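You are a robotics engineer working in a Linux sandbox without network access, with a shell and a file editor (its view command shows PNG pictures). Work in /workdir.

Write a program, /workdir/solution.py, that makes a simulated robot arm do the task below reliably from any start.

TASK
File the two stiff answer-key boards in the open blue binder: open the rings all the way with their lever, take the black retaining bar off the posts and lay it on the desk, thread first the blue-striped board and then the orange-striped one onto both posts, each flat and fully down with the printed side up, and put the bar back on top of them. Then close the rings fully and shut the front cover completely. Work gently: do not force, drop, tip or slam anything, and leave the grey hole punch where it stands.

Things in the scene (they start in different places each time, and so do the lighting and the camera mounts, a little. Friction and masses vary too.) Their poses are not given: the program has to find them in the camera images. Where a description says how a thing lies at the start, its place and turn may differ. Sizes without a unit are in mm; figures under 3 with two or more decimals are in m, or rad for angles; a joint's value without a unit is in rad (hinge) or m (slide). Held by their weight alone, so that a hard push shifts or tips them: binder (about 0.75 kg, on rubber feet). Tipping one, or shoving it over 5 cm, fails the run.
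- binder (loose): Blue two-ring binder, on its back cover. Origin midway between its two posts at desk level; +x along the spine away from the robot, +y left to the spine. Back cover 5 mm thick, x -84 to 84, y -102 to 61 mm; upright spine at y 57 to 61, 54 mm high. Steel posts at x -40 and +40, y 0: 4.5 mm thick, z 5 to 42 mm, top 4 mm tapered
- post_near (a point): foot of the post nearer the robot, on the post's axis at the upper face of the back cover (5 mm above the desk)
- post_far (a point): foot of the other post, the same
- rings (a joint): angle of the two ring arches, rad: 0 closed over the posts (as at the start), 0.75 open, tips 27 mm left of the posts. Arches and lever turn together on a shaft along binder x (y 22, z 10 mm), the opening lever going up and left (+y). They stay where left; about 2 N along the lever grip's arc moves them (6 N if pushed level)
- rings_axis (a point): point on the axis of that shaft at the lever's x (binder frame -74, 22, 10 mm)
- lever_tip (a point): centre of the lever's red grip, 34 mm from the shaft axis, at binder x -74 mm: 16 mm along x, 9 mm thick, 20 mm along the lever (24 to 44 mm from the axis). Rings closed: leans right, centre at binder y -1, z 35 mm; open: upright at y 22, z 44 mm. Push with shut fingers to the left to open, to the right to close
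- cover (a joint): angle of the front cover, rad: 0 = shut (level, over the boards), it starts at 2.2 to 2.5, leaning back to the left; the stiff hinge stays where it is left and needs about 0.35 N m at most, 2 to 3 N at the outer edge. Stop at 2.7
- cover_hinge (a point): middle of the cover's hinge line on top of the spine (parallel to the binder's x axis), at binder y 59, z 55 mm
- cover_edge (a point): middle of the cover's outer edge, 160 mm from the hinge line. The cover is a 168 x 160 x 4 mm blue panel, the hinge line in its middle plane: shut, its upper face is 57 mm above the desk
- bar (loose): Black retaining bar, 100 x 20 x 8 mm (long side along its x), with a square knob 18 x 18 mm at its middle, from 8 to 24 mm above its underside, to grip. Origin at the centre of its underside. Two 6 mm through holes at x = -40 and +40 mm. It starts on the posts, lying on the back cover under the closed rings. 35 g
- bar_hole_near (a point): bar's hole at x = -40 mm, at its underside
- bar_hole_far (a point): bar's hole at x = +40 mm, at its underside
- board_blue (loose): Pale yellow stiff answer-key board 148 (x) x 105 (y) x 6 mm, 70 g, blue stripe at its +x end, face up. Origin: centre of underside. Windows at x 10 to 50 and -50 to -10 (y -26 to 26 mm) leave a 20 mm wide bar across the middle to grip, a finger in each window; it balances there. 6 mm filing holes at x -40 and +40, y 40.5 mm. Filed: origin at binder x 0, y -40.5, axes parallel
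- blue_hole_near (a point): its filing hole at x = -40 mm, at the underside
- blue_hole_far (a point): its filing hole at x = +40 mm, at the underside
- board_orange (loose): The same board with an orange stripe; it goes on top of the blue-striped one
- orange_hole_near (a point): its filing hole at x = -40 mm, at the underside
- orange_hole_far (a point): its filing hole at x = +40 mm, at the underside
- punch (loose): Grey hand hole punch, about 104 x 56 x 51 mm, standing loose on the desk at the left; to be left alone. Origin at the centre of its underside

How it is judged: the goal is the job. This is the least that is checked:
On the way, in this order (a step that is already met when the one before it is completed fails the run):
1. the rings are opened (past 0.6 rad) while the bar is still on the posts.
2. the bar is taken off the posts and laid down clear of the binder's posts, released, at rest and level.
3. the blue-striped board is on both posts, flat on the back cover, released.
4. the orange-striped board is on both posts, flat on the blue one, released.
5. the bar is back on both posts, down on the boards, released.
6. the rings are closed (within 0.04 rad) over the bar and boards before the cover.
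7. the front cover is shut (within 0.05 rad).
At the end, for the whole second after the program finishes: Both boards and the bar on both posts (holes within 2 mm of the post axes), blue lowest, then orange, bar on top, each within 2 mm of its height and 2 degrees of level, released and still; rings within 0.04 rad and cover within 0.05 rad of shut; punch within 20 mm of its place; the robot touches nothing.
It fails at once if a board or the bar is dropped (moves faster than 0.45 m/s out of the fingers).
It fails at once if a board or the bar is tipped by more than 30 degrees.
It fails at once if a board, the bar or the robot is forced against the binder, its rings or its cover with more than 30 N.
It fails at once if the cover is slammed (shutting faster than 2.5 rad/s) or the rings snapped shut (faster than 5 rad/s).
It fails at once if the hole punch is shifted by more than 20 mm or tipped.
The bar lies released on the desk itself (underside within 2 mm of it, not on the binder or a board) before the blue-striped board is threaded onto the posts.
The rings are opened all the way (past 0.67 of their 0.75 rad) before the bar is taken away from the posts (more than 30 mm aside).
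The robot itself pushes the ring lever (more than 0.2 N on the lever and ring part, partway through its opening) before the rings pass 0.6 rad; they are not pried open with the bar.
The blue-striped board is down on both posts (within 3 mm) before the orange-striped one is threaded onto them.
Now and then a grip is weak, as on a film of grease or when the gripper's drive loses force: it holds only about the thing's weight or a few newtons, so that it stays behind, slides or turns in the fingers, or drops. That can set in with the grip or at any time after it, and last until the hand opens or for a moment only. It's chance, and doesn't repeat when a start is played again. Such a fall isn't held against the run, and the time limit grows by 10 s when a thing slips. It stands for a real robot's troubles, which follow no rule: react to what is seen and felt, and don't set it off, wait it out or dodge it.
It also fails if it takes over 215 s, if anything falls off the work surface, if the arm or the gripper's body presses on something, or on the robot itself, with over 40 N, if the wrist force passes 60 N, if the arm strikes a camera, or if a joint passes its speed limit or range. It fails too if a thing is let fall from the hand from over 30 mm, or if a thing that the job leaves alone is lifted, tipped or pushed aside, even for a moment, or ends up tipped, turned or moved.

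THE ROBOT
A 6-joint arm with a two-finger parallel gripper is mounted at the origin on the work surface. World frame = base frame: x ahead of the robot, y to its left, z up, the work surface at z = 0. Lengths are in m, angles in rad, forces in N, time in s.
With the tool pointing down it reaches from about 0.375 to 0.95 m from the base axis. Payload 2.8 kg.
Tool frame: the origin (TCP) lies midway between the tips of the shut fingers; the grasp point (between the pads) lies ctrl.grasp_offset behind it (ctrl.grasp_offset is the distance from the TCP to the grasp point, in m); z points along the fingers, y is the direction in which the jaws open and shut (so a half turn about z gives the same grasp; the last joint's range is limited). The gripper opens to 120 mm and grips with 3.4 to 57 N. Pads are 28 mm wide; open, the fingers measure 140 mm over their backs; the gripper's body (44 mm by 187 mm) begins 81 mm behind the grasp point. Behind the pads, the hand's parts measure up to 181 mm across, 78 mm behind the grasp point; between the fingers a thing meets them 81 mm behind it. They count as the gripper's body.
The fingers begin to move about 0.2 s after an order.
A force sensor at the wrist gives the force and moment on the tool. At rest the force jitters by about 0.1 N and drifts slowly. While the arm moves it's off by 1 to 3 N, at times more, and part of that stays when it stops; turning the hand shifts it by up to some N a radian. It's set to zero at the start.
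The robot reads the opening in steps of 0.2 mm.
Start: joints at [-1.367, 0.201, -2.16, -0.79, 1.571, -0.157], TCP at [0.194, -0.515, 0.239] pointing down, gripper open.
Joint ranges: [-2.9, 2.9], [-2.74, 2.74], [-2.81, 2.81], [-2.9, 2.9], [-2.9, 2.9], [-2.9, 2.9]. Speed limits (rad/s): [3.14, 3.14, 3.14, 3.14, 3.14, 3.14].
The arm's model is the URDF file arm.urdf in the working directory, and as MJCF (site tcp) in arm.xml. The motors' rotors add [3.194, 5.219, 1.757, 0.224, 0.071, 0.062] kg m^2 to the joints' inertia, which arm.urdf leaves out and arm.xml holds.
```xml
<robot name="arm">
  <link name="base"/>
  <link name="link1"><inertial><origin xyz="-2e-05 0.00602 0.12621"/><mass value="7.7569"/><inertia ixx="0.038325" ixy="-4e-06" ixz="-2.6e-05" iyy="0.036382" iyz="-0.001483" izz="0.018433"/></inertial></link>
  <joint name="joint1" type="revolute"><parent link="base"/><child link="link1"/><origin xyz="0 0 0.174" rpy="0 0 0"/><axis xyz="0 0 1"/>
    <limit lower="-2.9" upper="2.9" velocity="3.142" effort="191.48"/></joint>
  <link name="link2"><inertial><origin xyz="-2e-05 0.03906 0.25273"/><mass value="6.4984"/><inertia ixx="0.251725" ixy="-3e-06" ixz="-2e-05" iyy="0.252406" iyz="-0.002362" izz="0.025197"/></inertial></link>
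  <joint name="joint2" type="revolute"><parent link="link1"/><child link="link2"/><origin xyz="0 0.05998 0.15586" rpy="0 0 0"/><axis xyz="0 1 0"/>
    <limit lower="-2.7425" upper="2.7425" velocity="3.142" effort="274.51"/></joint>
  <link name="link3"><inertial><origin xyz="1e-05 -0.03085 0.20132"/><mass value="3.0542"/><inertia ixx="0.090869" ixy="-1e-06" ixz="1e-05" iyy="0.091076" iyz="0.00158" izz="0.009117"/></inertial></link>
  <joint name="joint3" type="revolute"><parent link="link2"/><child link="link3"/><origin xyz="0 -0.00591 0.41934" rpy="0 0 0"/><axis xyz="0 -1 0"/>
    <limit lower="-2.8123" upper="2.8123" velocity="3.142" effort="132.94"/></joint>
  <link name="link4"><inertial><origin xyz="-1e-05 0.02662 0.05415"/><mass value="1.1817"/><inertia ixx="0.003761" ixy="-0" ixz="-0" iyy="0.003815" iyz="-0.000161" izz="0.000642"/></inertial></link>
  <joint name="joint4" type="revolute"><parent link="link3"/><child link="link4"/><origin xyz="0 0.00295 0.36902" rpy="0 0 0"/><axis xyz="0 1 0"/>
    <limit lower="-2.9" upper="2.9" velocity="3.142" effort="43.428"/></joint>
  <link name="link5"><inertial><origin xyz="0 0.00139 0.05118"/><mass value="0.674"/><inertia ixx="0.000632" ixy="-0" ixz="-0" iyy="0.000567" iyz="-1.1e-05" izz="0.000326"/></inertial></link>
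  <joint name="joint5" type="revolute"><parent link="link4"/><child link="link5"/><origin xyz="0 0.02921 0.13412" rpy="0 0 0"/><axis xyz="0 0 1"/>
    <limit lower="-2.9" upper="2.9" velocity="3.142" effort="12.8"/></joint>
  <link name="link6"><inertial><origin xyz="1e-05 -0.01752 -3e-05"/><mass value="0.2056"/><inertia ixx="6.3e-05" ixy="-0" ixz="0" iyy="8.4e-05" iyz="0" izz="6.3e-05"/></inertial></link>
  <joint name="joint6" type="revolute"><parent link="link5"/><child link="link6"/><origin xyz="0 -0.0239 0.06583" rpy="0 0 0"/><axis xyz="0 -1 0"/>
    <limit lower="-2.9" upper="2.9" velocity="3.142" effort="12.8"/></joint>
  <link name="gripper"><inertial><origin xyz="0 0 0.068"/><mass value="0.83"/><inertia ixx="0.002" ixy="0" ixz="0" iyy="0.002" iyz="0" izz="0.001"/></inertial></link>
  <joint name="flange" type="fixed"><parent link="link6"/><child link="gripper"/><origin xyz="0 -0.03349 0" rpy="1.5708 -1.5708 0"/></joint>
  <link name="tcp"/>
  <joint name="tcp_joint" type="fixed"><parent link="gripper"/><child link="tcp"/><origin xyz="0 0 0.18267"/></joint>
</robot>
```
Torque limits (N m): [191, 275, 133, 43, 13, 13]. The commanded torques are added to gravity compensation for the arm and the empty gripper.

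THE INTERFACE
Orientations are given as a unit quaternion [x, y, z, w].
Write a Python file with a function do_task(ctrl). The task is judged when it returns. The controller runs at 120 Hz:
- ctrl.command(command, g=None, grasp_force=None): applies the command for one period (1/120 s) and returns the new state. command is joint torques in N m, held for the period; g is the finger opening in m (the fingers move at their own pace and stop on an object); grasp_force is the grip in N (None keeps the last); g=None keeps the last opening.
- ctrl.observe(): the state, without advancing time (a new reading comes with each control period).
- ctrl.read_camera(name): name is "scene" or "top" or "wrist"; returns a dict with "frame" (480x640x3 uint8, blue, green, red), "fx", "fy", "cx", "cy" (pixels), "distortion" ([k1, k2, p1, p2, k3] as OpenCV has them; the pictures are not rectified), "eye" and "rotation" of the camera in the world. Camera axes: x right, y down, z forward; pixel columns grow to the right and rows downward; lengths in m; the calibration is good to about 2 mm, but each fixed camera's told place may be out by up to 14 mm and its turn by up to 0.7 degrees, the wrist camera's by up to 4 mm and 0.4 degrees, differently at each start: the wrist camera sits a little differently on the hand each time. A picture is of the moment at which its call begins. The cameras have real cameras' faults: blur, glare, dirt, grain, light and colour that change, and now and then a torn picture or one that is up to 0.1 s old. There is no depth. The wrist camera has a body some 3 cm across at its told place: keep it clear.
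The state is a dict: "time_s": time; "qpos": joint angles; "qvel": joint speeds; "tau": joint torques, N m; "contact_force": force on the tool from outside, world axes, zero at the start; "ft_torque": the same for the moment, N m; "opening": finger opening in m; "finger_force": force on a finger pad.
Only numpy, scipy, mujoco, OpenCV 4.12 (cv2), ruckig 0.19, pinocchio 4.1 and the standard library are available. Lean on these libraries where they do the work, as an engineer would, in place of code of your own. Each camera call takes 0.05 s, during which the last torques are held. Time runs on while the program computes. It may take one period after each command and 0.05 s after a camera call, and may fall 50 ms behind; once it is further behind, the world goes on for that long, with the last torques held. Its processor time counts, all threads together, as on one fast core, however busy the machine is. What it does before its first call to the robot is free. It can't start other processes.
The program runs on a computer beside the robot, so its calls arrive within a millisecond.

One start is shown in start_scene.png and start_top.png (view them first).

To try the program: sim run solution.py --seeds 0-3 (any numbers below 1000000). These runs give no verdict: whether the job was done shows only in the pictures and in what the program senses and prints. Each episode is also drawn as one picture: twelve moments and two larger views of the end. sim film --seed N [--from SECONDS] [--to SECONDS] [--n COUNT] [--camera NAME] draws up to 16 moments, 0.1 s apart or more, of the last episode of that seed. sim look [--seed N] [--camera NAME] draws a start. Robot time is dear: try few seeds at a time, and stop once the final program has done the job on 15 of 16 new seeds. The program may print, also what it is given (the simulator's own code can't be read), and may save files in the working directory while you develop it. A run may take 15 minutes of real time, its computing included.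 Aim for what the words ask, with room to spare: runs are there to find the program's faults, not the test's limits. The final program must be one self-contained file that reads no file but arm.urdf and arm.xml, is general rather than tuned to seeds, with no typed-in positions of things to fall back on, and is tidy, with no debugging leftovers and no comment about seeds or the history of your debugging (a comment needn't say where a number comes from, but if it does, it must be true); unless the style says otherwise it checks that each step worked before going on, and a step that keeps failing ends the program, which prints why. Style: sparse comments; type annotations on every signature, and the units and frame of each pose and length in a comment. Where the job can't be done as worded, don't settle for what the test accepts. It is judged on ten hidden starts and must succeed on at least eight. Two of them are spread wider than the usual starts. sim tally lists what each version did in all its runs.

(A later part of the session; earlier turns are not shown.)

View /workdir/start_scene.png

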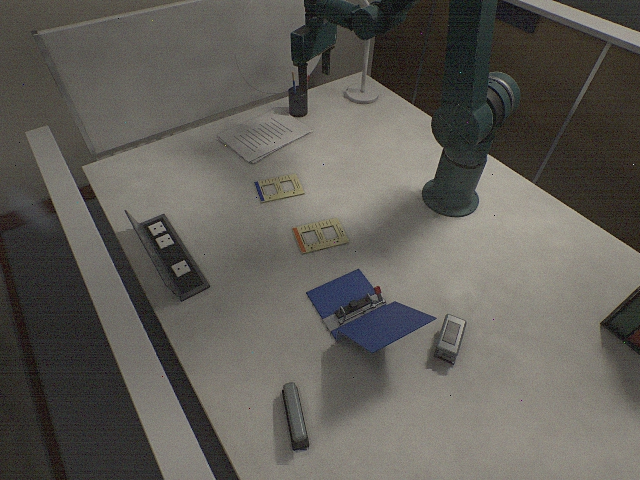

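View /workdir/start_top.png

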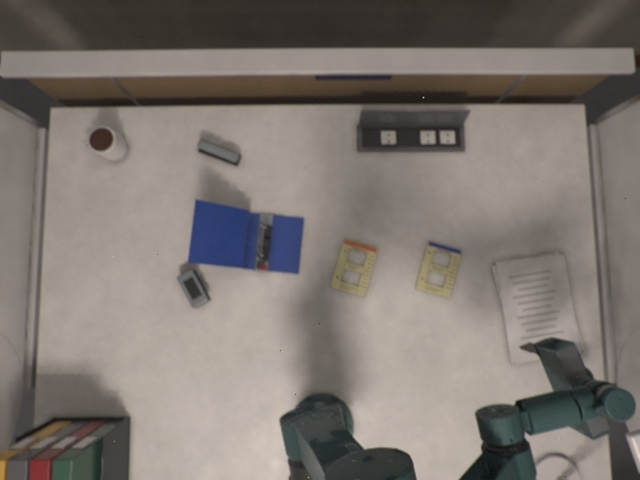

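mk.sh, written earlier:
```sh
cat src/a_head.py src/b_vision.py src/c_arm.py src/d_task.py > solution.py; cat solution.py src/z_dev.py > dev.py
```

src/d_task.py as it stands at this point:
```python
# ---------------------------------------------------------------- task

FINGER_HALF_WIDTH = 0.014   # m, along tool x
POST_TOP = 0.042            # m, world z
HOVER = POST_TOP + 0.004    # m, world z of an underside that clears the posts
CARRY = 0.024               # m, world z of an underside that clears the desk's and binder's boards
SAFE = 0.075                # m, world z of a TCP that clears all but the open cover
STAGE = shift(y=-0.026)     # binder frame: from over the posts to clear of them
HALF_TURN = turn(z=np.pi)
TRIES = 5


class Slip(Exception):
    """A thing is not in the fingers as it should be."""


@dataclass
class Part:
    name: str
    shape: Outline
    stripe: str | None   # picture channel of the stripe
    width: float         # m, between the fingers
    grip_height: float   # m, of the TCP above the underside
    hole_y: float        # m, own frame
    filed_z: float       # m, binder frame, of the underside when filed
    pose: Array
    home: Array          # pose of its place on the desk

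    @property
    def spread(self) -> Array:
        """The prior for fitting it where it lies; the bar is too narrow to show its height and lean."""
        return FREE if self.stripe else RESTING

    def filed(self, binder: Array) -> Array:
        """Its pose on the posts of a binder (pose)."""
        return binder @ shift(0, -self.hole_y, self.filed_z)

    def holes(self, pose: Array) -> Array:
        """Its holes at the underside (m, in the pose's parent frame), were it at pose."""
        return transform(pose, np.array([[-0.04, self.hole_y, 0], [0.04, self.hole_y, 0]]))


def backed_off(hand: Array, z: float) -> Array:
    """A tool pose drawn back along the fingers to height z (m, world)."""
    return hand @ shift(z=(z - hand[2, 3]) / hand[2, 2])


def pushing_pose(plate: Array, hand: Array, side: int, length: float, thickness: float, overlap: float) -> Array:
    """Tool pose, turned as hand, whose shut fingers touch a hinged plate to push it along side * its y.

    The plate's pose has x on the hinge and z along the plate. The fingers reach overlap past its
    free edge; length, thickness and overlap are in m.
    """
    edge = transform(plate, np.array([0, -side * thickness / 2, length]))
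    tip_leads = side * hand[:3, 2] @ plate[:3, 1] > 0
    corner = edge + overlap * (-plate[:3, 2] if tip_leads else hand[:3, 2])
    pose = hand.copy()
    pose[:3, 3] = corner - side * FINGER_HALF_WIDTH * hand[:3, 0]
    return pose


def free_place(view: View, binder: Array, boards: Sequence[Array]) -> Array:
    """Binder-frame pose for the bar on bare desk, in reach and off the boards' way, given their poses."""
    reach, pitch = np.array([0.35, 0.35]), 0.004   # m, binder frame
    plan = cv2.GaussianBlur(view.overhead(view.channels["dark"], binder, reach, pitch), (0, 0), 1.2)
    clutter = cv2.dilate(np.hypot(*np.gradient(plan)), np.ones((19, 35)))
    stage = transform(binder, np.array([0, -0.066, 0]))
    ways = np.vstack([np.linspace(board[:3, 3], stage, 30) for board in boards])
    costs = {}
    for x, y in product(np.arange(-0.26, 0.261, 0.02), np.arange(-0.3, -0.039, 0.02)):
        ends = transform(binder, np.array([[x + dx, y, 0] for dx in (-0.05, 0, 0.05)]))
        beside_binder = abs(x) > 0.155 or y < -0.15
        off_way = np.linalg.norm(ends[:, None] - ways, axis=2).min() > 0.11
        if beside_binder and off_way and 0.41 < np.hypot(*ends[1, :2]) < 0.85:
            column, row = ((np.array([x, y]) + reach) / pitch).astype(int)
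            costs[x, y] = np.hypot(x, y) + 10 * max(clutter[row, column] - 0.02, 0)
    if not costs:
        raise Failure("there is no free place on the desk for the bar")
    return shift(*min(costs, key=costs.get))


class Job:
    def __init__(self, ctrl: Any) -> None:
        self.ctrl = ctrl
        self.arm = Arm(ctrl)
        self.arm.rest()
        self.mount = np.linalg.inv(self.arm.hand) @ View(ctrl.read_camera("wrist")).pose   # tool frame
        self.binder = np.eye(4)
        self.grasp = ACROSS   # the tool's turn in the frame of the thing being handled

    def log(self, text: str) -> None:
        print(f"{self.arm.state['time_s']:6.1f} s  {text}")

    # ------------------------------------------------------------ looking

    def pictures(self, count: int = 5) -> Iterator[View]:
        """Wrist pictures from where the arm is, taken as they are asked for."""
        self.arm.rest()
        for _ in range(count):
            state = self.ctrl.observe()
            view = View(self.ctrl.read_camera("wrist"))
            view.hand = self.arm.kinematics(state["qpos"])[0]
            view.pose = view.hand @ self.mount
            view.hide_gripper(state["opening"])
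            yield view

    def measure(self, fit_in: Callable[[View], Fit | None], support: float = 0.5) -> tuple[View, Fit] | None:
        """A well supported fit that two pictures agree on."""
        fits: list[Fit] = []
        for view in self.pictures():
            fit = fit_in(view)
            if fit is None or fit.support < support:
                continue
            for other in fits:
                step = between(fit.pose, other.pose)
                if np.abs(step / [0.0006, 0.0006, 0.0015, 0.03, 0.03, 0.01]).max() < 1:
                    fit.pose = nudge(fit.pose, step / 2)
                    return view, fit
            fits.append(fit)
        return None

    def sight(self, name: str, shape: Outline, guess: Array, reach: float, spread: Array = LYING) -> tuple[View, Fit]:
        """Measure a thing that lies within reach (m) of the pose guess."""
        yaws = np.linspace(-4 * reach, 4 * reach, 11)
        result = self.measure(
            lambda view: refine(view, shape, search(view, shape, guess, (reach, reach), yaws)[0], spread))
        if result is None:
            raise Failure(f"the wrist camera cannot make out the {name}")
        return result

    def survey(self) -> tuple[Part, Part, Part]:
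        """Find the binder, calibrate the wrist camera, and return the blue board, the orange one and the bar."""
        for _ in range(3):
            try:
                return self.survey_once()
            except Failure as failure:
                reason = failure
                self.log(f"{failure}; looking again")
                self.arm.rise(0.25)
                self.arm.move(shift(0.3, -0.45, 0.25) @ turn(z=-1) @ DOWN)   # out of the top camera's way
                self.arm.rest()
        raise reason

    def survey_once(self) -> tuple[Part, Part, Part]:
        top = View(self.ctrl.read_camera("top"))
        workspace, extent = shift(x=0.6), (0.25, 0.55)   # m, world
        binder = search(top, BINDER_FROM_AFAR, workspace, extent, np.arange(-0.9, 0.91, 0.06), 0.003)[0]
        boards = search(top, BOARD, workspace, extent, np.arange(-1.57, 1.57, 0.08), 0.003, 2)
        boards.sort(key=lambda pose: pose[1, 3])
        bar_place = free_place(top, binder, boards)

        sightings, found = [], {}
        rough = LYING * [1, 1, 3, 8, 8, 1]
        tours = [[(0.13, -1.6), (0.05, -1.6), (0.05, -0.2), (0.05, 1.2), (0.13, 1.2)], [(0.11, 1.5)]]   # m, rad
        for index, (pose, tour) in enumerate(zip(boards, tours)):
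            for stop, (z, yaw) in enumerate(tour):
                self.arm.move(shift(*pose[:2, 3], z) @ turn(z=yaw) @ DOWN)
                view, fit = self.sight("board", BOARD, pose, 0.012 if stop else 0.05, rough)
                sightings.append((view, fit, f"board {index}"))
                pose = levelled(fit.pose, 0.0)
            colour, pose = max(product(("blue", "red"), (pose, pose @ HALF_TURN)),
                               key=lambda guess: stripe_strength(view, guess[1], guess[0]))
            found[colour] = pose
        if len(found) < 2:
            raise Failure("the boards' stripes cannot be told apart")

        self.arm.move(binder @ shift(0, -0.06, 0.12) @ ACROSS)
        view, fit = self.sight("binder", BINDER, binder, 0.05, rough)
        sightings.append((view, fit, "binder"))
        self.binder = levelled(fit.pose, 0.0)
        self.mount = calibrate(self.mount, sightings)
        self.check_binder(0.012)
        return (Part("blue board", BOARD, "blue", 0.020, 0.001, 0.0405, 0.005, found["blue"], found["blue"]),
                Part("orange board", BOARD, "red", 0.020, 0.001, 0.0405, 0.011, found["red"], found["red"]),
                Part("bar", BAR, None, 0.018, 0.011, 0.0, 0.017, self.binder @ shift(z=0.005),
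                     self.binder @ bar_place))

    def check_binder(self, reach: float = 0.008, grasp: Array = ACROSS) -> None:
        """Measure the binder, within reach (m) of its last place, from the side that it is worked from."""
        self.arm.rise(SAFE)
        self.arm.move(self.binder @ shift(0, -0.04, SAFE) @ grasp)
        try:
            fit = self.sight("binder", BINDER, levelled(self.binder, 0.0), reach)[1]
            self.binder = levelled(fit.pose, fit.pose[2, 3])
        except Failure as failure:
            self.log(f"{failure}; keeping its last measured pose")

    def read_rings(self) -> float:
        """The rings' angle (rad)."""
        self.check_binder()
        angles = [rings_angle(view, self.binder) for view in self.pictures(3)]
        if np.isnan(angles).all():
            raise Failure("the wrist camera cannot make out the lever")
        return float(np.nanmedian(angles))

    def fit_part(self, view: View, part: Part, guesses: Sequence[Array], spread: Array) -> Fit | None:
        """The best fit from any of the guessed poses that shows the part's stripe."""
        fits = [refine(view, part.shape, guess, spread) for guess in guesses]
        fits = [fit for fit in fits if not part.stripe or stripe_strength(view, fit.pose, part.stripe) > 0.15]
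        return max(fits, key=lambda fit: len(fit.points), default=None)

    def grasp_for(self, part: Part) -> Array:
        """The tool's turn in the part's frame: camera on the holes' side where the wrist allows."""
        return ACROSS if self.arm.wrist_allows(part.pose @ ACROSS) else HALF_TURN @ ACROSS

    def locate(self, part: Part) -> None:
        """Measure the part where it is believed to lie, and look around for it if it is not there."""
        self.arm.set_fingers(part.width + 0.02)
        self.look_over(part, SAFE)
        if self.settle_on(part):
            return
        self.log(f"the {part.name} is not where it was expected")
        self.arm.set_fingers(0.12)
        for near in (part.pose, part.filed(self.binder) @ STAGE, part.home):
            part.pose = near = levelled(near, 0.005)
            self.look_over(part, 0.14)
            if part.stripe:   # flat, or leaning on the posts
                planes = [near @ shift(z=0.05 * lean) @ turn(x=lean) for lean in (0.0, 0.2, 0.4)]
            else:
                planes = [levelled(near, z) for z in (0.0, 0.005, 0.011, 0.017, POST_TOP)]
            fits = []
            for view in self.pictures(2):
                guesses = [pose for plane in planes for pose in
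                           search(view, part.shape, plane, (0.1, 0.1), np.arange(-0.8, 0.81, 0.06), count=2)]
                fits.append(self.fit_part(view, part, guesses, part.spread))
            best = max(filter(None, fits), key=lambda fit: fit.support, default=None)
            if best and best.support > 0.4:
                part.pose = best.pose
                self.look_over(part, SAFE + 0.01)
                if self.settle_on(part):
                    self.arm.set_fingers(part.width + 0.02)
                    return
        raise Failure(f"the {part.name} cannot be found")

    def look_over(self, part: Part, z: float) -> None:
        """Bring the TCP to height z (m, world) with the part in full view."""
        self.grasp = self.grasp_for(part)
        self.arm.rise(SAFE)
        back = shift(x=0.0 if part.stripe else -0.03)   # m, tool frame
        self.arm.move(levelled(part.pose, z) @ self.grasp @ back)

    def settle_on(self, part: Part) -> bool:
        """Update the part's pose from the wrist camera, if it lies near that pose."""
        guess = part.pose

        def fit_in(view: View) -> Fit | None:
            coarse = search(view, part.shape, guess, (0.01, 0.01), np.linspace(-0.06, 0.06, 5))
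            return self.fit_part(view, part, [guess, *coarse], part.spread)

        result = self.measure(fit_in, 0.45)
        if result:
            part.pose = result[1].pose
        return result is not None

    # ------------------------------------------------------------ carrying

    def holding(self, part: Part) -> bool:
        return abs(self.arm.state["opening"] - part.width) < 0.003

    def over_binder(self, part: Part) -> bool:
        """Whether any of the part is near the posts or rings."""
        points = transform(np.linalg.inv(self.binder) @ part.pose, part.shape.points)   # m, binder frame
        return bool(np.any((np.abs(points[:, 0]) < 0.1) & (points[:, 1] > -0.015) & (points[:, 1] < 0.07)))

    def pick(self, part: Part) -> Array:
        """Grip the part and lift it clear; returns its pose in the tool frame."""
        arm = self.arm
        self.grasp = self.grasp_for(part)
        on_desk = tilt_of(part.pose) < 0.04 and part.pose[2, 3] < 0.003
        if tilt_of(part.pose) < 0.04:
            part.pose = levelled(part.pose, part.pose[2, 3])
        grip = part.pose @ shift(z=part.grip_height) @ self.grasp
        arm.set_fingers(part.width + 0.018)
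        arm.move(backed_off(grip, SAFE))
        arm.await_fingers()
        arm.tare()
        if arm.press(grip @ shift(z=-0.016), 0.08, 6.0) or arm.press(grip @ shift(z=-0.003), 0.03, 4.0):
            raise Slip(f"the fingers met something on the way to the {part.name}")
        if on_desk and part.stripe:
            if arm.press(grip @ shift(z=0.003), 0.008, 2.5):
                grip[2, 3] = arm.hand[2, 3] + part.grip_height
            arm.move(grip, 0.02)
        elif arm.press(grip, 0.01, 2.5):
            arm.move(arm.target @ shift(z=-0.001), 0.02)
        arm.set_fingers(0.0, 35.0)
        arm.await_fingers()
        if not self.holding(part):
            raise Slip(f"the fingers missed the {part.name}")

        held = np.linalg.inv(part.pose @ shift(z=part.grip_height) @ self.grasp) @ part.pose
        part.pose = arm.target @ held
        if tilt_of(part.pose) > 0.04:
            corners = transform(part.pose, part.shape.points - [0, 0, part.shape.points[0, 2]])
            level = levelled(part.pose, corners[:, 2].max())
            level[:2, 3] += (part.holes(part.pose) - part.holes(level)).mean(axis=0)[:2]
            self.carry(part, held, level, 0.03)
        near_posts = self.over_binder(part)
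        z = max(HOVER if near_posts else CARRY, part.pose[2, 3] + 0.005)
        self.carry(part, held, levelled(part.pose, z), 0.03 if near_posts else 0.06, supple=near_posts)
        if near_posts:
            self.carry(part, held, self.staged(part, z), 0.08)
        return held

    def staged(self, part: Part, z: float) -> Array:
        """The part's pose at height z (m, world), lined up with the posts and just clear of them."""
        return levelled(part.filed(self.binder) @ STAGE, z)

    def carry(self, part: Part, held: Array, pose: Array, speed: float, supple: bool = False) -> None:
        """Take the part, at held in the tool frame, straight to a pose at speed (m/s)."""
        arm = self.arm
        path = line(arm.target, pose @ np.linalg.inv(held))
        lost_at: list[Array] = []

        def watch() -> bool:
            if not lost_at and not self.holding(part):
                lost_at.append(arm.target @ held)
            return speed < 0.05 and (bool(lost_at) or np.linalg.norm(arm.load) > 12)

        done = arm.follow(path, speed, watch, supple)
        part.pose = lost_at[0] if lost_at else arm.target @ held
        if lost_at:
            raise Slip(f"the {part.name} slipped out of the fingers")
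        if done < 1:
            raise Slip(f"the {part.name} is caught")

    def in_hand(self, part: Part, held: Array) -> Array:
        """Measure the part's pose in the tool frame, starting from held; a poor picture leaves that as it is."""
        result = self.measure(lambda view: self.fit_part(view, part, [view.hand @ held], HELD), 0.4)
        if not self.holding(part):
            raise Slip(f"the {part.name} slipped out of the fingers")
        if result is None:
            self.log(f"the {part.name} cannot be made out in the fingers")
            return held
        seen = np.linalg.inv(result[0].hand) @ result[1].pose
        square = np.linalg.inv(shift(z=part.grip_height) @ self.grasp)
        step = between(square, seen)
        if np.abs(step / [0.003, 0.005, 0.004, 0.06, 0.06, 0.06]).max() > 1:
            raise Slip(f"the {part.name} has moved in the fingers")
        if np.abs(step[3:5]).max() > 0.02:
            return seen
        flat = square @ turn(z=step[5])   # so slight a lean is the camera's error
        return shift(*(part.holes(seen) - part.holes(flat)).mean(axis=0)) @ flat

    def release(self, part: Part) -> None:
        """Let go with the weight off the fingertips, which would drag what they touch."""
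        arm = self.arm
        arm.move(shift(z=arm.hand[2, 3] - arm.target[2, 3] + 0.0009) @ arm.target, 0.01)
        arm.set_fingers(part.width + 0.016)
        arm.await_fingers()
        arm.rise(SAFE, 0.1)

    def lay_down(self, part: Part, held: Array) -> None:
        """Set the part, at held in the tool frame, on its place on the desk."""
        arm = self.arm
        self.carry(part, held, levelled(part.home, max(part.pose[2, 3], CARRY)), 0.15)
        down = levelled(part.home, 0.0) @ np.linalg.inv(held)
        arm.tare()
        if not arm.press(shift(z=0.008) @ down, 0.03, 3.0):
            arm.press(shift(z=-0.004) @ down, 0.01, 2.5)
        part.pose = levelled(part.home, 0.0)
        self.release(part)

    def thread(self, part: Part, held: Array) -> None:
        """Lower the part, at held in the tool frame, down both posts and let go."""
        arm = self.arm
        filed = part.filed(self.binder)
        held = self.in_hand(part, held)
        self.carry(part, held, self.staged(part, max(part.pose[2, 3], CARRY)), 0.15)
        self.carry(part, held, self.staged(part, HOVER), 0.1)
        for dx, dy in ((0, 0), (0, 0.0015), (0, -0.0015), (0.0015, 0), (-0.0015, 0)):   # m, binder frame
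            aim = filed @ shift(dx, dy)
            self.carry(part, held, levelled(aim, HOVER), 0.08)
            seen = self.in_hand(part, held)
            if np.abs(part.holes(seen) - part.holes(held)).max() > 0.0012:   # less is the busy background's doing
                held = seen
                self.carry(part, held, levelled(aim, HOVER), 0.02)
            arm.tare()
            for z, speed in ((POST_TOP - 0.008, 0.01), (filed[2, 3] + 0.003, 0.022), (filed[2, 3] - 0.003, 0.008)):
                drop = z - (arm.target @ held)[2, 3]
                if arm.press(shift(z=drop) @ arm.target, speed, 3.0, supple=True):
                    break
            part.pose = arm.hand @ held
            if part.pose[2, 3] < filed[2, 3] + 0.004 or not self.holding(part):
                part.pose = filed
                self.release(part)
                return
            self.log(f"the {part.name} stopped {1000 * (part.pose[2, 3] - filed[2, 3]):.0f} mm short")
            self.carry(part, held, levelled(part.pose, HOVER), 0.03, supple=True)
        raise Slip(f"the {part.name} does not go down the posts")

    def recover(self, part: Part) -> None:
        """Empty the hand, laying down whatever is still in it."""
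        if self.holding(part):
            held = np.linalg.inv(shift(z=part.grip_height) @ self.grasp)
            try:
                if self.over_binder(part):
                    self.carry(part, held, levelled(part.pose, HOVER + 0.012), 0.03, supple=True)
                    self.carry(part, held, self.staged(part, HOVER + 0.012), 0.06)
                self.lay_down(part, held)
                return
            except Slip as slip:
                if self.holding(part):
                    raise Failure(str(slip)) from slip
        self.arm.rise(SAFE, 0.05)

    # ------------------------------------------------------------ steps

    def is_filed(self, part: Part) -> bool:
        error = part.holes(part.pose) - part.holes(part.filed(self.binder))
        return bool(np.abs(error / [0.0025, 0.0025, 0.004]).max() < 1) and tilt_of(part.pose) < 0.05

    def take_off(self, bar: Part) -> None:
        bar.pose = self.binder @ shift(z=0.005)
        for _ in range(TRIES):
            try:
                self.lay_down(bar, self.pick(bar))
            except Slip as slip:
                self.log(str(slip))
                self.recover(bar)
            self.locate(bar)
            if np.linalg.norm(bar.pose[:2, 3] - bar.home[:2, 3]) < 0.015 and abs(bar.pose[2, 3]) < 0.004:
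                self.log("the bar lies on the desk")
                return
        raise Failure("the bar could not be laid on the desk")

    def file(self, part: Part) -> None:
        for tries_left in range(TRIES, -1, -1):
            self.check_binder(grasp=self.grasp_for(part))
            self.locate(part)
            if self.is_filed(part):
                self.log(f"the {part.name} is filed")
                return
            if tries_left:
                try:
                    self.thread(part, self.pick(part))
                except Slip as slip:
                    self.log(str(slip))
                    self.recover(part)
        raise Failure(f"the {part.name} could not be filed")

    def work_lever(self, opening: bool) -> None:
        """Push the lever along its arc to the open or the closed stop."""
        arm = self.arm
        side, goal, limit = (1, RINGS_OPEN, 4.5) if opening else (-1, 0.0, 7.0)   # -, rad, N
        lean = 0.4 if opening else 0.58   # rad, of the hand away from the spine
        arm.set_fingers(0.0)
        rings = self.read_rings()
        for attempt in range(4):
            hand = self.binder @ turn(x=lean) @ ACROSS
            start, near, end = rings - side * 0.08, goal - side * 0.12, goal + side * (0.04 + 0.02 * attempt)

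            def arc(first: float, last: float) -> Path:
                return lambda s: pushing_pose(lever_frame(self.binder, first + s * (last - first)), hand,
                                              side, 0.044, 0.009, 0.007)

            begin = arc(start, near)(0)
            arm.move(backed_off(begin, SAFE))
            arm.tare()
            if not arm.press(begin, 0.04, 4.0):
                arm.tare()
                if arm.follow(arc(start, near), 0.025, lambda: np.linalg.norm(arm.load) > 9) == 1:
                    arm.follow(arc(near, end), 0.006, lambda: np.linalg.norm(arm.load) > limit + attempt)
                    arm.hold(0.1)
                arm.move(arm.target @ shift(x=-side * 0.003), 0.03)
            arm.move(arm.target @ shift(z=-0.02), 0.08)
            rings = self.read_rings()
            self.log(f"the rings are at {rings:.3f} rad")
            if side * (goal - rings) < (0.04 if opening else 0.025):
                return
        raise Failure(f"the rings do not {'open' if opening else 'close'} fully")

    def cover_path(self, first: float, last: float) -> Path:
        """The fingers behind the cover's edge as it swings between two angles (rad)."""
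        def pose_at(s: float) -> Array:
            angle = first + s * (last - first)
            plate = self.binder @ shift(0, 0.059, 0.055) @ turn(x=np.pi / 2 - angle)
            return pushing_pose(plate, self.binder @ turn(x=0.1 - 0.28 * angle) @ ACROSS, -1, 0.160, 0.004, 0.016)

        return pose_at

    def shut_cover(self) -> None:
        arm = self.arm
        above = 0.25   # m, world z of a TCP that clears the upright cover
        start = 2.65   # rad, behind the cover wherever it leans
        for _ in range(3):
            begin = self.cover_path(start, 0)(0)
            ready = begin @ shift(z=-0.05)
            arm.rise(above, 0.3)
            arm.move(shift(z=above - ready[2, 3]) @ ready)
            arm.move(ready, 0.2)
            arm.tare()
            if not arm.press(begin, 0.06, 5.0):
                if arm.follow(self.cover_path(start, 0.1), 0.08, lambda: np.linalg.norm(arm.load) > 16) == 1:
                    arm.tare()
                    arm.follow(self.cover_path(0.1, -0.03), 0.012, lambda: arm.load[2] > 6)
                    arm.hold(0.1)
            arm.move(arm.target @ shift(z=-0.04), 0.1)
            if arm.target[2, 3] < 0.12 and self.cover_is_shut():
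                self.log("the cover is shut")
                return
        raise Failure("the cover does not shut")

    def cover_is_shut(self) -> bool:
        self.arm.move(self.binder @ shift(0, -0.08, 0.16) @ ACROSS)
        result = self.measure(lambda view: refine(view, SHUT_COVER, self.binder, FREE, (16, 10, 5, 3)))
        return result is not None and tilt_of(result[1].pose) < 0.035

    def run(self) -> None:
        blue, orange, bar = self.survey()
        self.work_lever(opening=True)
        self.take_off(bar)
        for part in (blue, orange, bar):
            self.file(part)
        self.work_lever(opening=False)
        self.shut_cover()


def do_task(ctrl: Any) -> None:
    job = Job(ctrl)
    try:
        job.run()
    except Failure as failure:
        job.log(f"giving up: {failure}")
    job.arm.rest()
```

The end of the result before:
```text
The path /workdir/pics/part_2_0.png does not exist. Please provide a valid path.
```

```bash
cd /workdir; python3 - <<'E'
def rep(s,a,b):
    assert a in s,a
    return s.replace(a,b)
def cut(s,a,b,n):
    i=s.index(a); j=s.index(b,i); return s[:i]+n+s[j:]
s=open('src/d_task.py').read()
s=rep(s,'''        self.binder = np.eye(4)
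''','''        self.binder = np.eye(4)
        self.boards: list[Part] = []
        self.rings_zero = 0.0   # rad, the reading of the closed rings
''')
s=cut(s,'    def survey(self)','    def survey_once','''    def survey(self) -> Part:
        """Find the binder and the boards, calibrate the wrist camera, and return the bar."""
        start = self.arm.target
        for _ in range(2):
            try:
                return self.survey_once()
            except Failure as failure:
                self.log(f"{failure}; looking again")
                self.arm.rise(start[2, 3])
                self.arm.move(start)
                self.arm.rest()
        return self.survey_once()

''')
s=rep(s,'def survey_once(self) -> tuple[Part, Part, Part]:','def survey_once(self) -> Part:')
s=cut(s,'        return (Part("blue board"','    def check_binder','''        self.boards = [Part("blue board", BOARD, "blue", 0.020, 0.001, 0.0405, 0.005, found["blue"], found["blue"]),
                       Part("orange board", BOARD, "red", 0.020, 0.001, 0.0405, 0.011, found["red"], found["red"])]
        return Part("bar", BAR, None, 0.018, 0.011, 0.0, 0.017, self.binder @ shift(z=0.005), self.binder @ bar_place)

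''')
s=rep(s,'return float(np.nanmedian(angles))','return float(np.nanmedian(angles)) - self.rings_zero')
s=rep(s,'''        return ACROSS if self.arm.wrist_allows(part.pose @ ACROSS) else HALF_TURN @ ACROSS
''','''        allowed = all(self.arm.wrist_allows(pose @ ACROSS) for pose in (part.pose, part.home))
        return ACROSS if allowed else HALF_TURN @ ACROSS

    def landed(self, part: Part, pose: Array) -> Array:
        """The part's pose were it let down from pose onto the desk, the back cover or a board."""
        z = 0.0
        if np.all(np.abs(between(self.binder, pose)[:2] + [0, 0.0205]) < [0.084, 0.0815]):
            z = 0.005
        for board in self.boards:
            if board is not part and np.all(np.abs(between(board.pose, pose)[:2]) < [0.074, 0.0525]):
                z = max(z, board.pose[2, 3] + 0.006)
        return levelled(pose, z)
''')
s=cut(s,'    def locate(','    # ------------------------------------------------------------ carrying','''    def locate(self, part: Part) -> None:
        """Measure the part where it is believed to lie, and look along its way if it is not there."""
        self.arm.set_fingers(part.width + 0.018)
        if self.settle_on(part, 0.6):
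            return
        self.log(f"looking for the {part.name}")
        stage = self.staged(part, 0.0)
        for near in (part.pose, stage, shift(*(part.home - stage)[:3, 3] / 2) @ stage, part.home):
            part.pose = near = self.landed(part, near)
            self.look_over(part, 0.14)
            leans = (0.0, 0.2, 0.4) if part.stripe else (0.0,)   # rad; a board can lean on the posts
            fits = []
            for view in self.pictures(2):
                guesses = [pose if lean else self.landed(part, pose) for lean in leans
                           for pose in search(view, part.shape, near @ shift(z=0.05 * lean) @ turn(x=lean),
                                              (0.1, 0.1), np.arange(-0.8, 0.81, 0.06), count=2)]
                fits.append(self.fit_part(view, part, guesses, part.spread))
            best = max(filter(None, fits), key=lambda fit: fit.support, default=None)
            if best and best.support > 0.35:
                part.pose = best.pose
                if self.settle_on(part, 0.4):
                    return
        raise Failure(f"the {part.name} cannot be found")

    def look_over(self, part: Part, z: float) -> None:
        """Bring the TCP to height z (m, world) with the part in full view, the bar from straight above."""
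        self.arm.rise(SAFE)
        back = 0.0 if part.stripe and z <= SAFE else -0.06   # m, along tool x
        self.arm.move(levelled(part.pose, z) @ self.grasp_for(part) @ shift(x=back))

    def settle_on(self, part: Part, support: float) -> bool:
        """Update the part's pose from the wrist camera, if it lies near that pose."""
        def fit_in(view: View) -> Fit | None:
            coarse = search(view, part.shape, part.pose, (0.01, 0.01), np.linspace(-0.06, 0.06, 5))
            return self.fit_part(view, part, [part.pose, *coarse], part.spread)

        self.look_over(part, SAFE)
        result = self.measure(fit_in, support)
        if result:
            part.pose = result[1].pose
        return result is not None

''')
s=cut(s,'        if arm.press(grip @ shift(z=-0.016)','        held = np.linalg.inv(part.pose','''        if arm.press(grip @ shift(z=-0.016), 0.07, 6.0):
            raise Slip(f"the fingers met something on the way to the {part.name}")
        deepest = grip @ shift(z=0.003) if on_desk and part.stripe else grip   # a board is gripped by touch
        if arm.press(grip @ shift(z=-0.003), 0.03, 4.0) or arm.press(deepest, 0.008, 2.5):
            self.ease_off(0.0012)
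        else:
            arm.move(grip, 0.02)
        arm.set_fingers(0.0, 35.0)
        arm.await_fingers()
        if not self.holding(part):
            self.release(part)
            raise Slip(f"the fingers missed the {part.name}")

''')
s=rep(s,"        held = np.linalg.inv(part.pose @ shift(z=part.grip_height) @ self.grasp) @ part.pose\n","        held = self.squarely_held(part)\n")
s=rep(s,"        square = np.linalg.inv(shift(z=part.grip_height) @ self.grasp)","        square = self.squarely_held(part)")
s=rep(s,"            held = np.linalg.inv(shift(z=part.grip_height) @ self.grasp)","            held = self.squarely_held(part)")
s=rep(s,'    def over_binder','''    def squarely_held(self, part: Part) -> Array:
        """The part's pose in the tool frame after a true grip."""
        return np.linalg.inv(shift(z=part.grip_height) @ self.grasp)

    def ease_off(self, distance: float) -> None:
        """Draw the fingers back to distance (m) from what they press on."""
        arm = self.arm
        arm.move(arm.target @ shift(z=between(arm.target, arm.hand)[2] - distance), 0.01)

    def over_binder''')
s=rep(s,"        arm.move(shift(z=arm.hand[2, 3] - arm.target[2, 3] + 0.0009) @ arm.target, 0.01)\n","        self.ease_off(0.0009)\n")
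s=rep(s,"part.pose = lost_at[0] if lost_at else","part.pose = self.landed(part, lost_at[0]) if lost_at else")
s=cut(s,'    def in_hand(','        seen = np.linalg.inv(result','''    def in_hand(self, part: Part, held: Array, must_see: bool) -> Array:
        """Measure the part's pose in the tool frame, starting from held."""
        result = self.measure(lambda view: self.fit_part(view, part, [view.hand @ held], HELD), 0.4)
        if not self.holding(part):
            part.pose = self.landed(part, part.pose)
            raise Slip(f"the {part.name} slipped out of the fingers")
        if result is None:
            if must_see:
                raise Slip(f"the {part.name} is not seen in the fingers")
            return held
''')
s=rep(s,"        held = self.in_hand(part, held)\n","        held = self.in_hand(part, held, must_see=True)\n")
s=rep(s,"seen = self.in_hand(part, held)","seen = self.in_hand(part, held, must_see=bool(dx or dy))")
s=rep(s,"speed, 3.0, supple=True):","speed, 3.0, supple=True) or not self.holding(part):")
s=rep(s,'''        bar.pose = self.binder @ shift(z=0.005)
''','''        bar.pose = self.landed(bar, self.binder)
''')
s=cut(s,'    def work_lever','            begin = arc','''    def work_lever(self, opening: bool) -> None:
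        """Push the lever along its arc to the open or the closed stop."""
        arm = self.arm
        # The hand leans away from the spine. Closing presses the binder down, so it bears more force.
        side, goal, lean, overrun, limit = ((1, RINGS_OPEN, 0.4, 0.005, 4.0) if opening
                                            else (-1, 0.0, 0.58, 0.04, 6.0))   # -, rad, rad, rad, N
        arm.set_fingers(0.0)
        rings = self.read_rings()
        if opening and abs(rings) < 0.04:
            self.rings_zero, rings = rings, 0.0

        def arc(first: float, last: float) -> Path:
            return lambda s: pushing_pose(lever_frame(self.binder, first + s * (last - first)),
                                          self.binder @ turn(x=lean) @ ACROSS, side, 0.044, 0.009, 0.007)

        for attempt in range(4):
            start, end = rings - side * 0.08, goal + side * (overrun + 0.025 * attempt)
            near = goal - side * 0.08
''')
s=rep(s,"(0.04 if opening else 0.025)","(0.04 if opening else 0.02)")
s=rep(s,"0.012, lambda: arm.load[2] > 6","0.009, lambda: arm.load[2] > 4")
s=rep(s,"blue, orange, bar = self.survey()","bar = self.survey()"); s=rep(s,"in (blue, orange, bar)","in (*self.boards, bar)")
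open('src/d_task.py','w').write(s)
E
cat > src/y_inject.py <<'E'

_PLAN=[]
_st=dict(until=-1,part=None,held=None,job=None)
_ca=Job.carry
def _carry(self,part,held,*a,**k):
    _st.update(part=part,held=held,job=self); return _ca(self,part,held,*a,**k)
Job.carry=_carry
def _HOOK(arm):
    t=arm.state['time_s']
    if not hasattr(arm,'_w'):
        arm._w=1; real=arm.ctrl
        class W:
            observe=staticmethod(real.observe)
            @staticmethod
            def command(u,g=None,grasp_force=None):
                if arm.state['time_s']<_st['until']: g=_st['part'].width+.0025
                return real.command(u,g=g,grasp_force=grasp_force)
        arm.ctrl=W
    if _PLAN and _st['part'] and arm.opening==0 and _st['job'].holding(_st['part']) and t>_st['until']+3:
        p=between(_st['job'].binder,arm.target@_st['held'])*1e3
        if _PLAN[0][0] in _st['part'].name and _PLAN[0][1](p):
            _PLAN.pop(0); _st['until']=t+.35; _M.append(f'{t:6.1f} INJECT {p}')
E
sh mk.sh; rm d/r_*; (cat dev.py src/y_inject.py; echo "_PLAN[:]=[('bar',lambda p:p[2]>12),('blue',lambda p:p[1]>-150 and p[2]>20),('orange',lambda p:p[1]>-68 and p[2]>40)]") > inj.py; sim run inj.py --seeds 16; cat d/r_*.txt
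```

```text
seed 16: ran (177.72 s, 1.11 s of it while the program computed)
  peaks (forces smoothed over 0.04 s; joint_speed as a share of its limit): {'wrist_N': 7.47, 'joint_speed': 0.56}
  printed:
      25.2 s  the rings are at 0.655 rad
      32.8 s  the rings are at 0.750 rad
      38.1 s  the bar slipped out of the fingers
      54.9 s  the bar lies on the desk
      66.5 s  the blue board slipped out of the fingers
      70.0 s  looking for the blue board
      88.9 s  the blue board is filed
     105.1 s  the orange board slipped out of the fingers
     112.1 s  the orange board slipped out of the fingers
     114.6 s  the wrist camera cannot make out the binder; keeping its last measured pose
     130.0 s  the orange board is filed
     151.0 s  the bar is filed
     160.9 s  the rings are at 0.000 rad
     175.8 s  the cover is shut
    tag 4009_-60
seed 16 drawn, picture: /workdir/pics/film_7_16.png
1 run
   3.0 pic2+2 sight [ 477.77 -352.38    2.54    0.66    1.92  352.55] 1.00
   4.5 pic4+2 sight [ 477.94 -352.68    2.61    1.06    2.26  352.52] 0.99
   6.5 pic6+2 sight [ 474.54 -353.18    2.9    -5.41   -0.48  353.14] 0.96
   8.5 pic8+2 sight [ 474.42 -356.45    3.1    -1.74   -4.36  352.44] 0.98
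   9.9 pic10+2 sight [ 474.65 -356.67    3.76   -1.7    -6.9   353.48] 0.99
  11.8 pic12+2 sight [ 484.16 -167.05    3.04   -3.61   -0.38   97.02] 0.93
  13.8 pic14+2 sight [599.33 117.19   2.23  -1.4   -0.34 -37.28] 1.00
mount [ 1.99 -2.16  1.75  2.98 -2.82 -1.2 ]
  15.2 pic16+2 sight [600.56 119.5    0.08   0.03   0.01 -36.86] 0.99
  15.9 pic18+2 sight [600.57 119.55   0.1    0.02   0.02 -36.46] 0.99
  24.8 pic23+2 sight [600.53 121.67   0.11   0.04   0.04 -50.49] 0.97
  25.2 ** the rings are at 0.655 rad
  32.4 pic28+2 sight [600.53 121.96   0.09   0.04   0.04 -52.37] 0.97
  32.8 ** the rings are at 0.750 rad
  37.5 INJECT [ 0.    0.   12.16 -0.   -0.   -0.  ]
  38.1 ** the bar slipped out of the fingers
  40.4 pic33+2 settle_on [-0.72  0.09  5.03  0.02  0.45 -6.23] 0.70
  51.6 contact z=10.81 F=[0.71 0.02 2.74]
  54.9 pic35+2 settle_on [180.28 -39.3   -0.08  -0.5    0.3   20.68] 0.99
  54.9 ** the bar lies on the desk
  56.7 pic37+2 sight [600.53 121.94   0.11   0.01   0.04 -52.45] 0.97
  58.8 pic39+2 settle_on [ -99.78 -292.65   -0.32   -5.61    3.68  149.45] 0.97
  62.4 contact z=0.04 F=[-1.59  0.9   3.17]
  64.2 pic41+2 in_hand [-0.02  0.09 -1.49 -8.59  3.46 -0.12] 0.97
  65.7 INJECT [ -36.36 -148.86   23.59    0.     -0.     54.4 ]
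  66.5 ** the blue board slipped out of the fingers
  68.8 pic43+2 sight [600.52 121.96   0.12  -0.     0.02 -52.  ] 0.82
  70.0 pic45+5 settle_on NONE
  70.0 ** looking for the blue board
  73.5 pic52+2 settle_on [ -19.91 -111.45    4.47   90.57    1.66   29.94] 1.00
  79.4 pic54+2 in_hand [ 0.22 -0.36 -1.55 -4.81  9.24 -1.79] 0.84
  82.1 pic56+2 in_hand [ 0.19 -0.5  -1.77 -8.93  9.68 -0.03] 0.88
  85.8 contact z=6.46 F=[ 0.07 -0.07  3.08]
  88.3 pic58+2 sight [600.53 121.93   0.08   0.04   0.07 -52.3 ] 0.97
  88.9 pic60+2 settle_on [ -0.56 -39.98   5.77  -0.65   0.57   1.34] 1.00
  88.9 ** the blue board is filed
  91.9 pic62+2 sight [600.77 122.57   0.01  -0.09  -0.02 -52.34] 0.91
  94.6 pic64+2 settle_on [ -99.11 -483.24    0.03   -4.45    3.87  406.28] 1.00
  98.4 contact z=0.06 F=[-1.58  1.71  4.88]
 100.2 pic66+2 in_hand [ 0.1   0.07 -1.16 -3.46  3.82 -0.45] 0.98
 104.2 INJECT [ -0.   -66.5   40.12   0.     0.     0.  ]
 105.1 ** the orange board slipped out of the fingers
 106.5 pic68+2 sight [600.76 122.44   0.1   -0.04   0.01 -52.5 ] 0.57
 107.5 pic70+2 settle_on [ -0.72 -66.64   9.61   8.62  50.05   3.55] 0.80
 111.0 contact z=12.75 F=[-0.53 -0.09  3.45]
 112.1 ** the orange board slipped out of the fingers
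 114.6 pic72+5 sight NONE
 114.6 ** the wrist camera cannot make out the binder; keeping its last measured pose
 115.9 pic77+2 settle_on [ -8.31 -66.46  11.74   4.3   -2.58 -19.64] 0.65
 122.1 pic79+2 in_hand [ 0.15  0.15 -1.56 -4.01  5.6   0.73] 0.83
 123.5 pic81+2 in_hand [ 0.02  0.7  -1.73 -2.75 -0.41 -0.53] 0.79
 126.9 contact z=12.82 F=[-0.01  0.07  3.55]
 129.4 pic83+2 sight [600.84 122.59   0.03  -0.07  -0.03 -53.68] 0.91
 130.0 pic85+2 settle_on [ -0.71 -40.97  12.72   6.46   6.07   1.47] 0.90
 130.0 ** the orange board is filed
 132.9 pic87+2 sight [600.54 121.97   0.19  -0.04   0.01 -52.27] 0.97
 134.8 pic89+2 settle_on [180.3  -39.33  -0.14  -0.81   0.58  20.23] 1.00
 140.3 pic91+2 in_hand [ -0.     0.22 -10.86   0.7    2.96  -0.42] 0.97
 143.9 pic93+2 in_hand [ -0.07   0.34 -10.38  -9.33   3.06  -0.63] 0.79
 147.0 contact z=28.35 F=[0.14 0.35 3.57]
 149.9 pic95+2 sight [600.53 121.92   0.15  -0.01   0.05 -52.37] 0.97
 151.0 pic97+2 settle_on [-0.46 -0.31 17.17  0.42  0.31  1.6 ] 0.98
 151.0 ** the bar is filed
 152.1 pic99+2 sight [600.52 121.94   0.17  -0.03   0.01 -52.09] 0.97
 160.5 pic104+2 sight [600.57 121.7    0.15  -0.     0.04 -50.81] 0.99
 160.9 ** the rings are at 0.000 rad
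 175.8 pic109+2 cover_is_shut [-0.09  0.18 -1.46 -0.47 -1.39  0.91] 1.00
 175.8 ** the cover is shut
```

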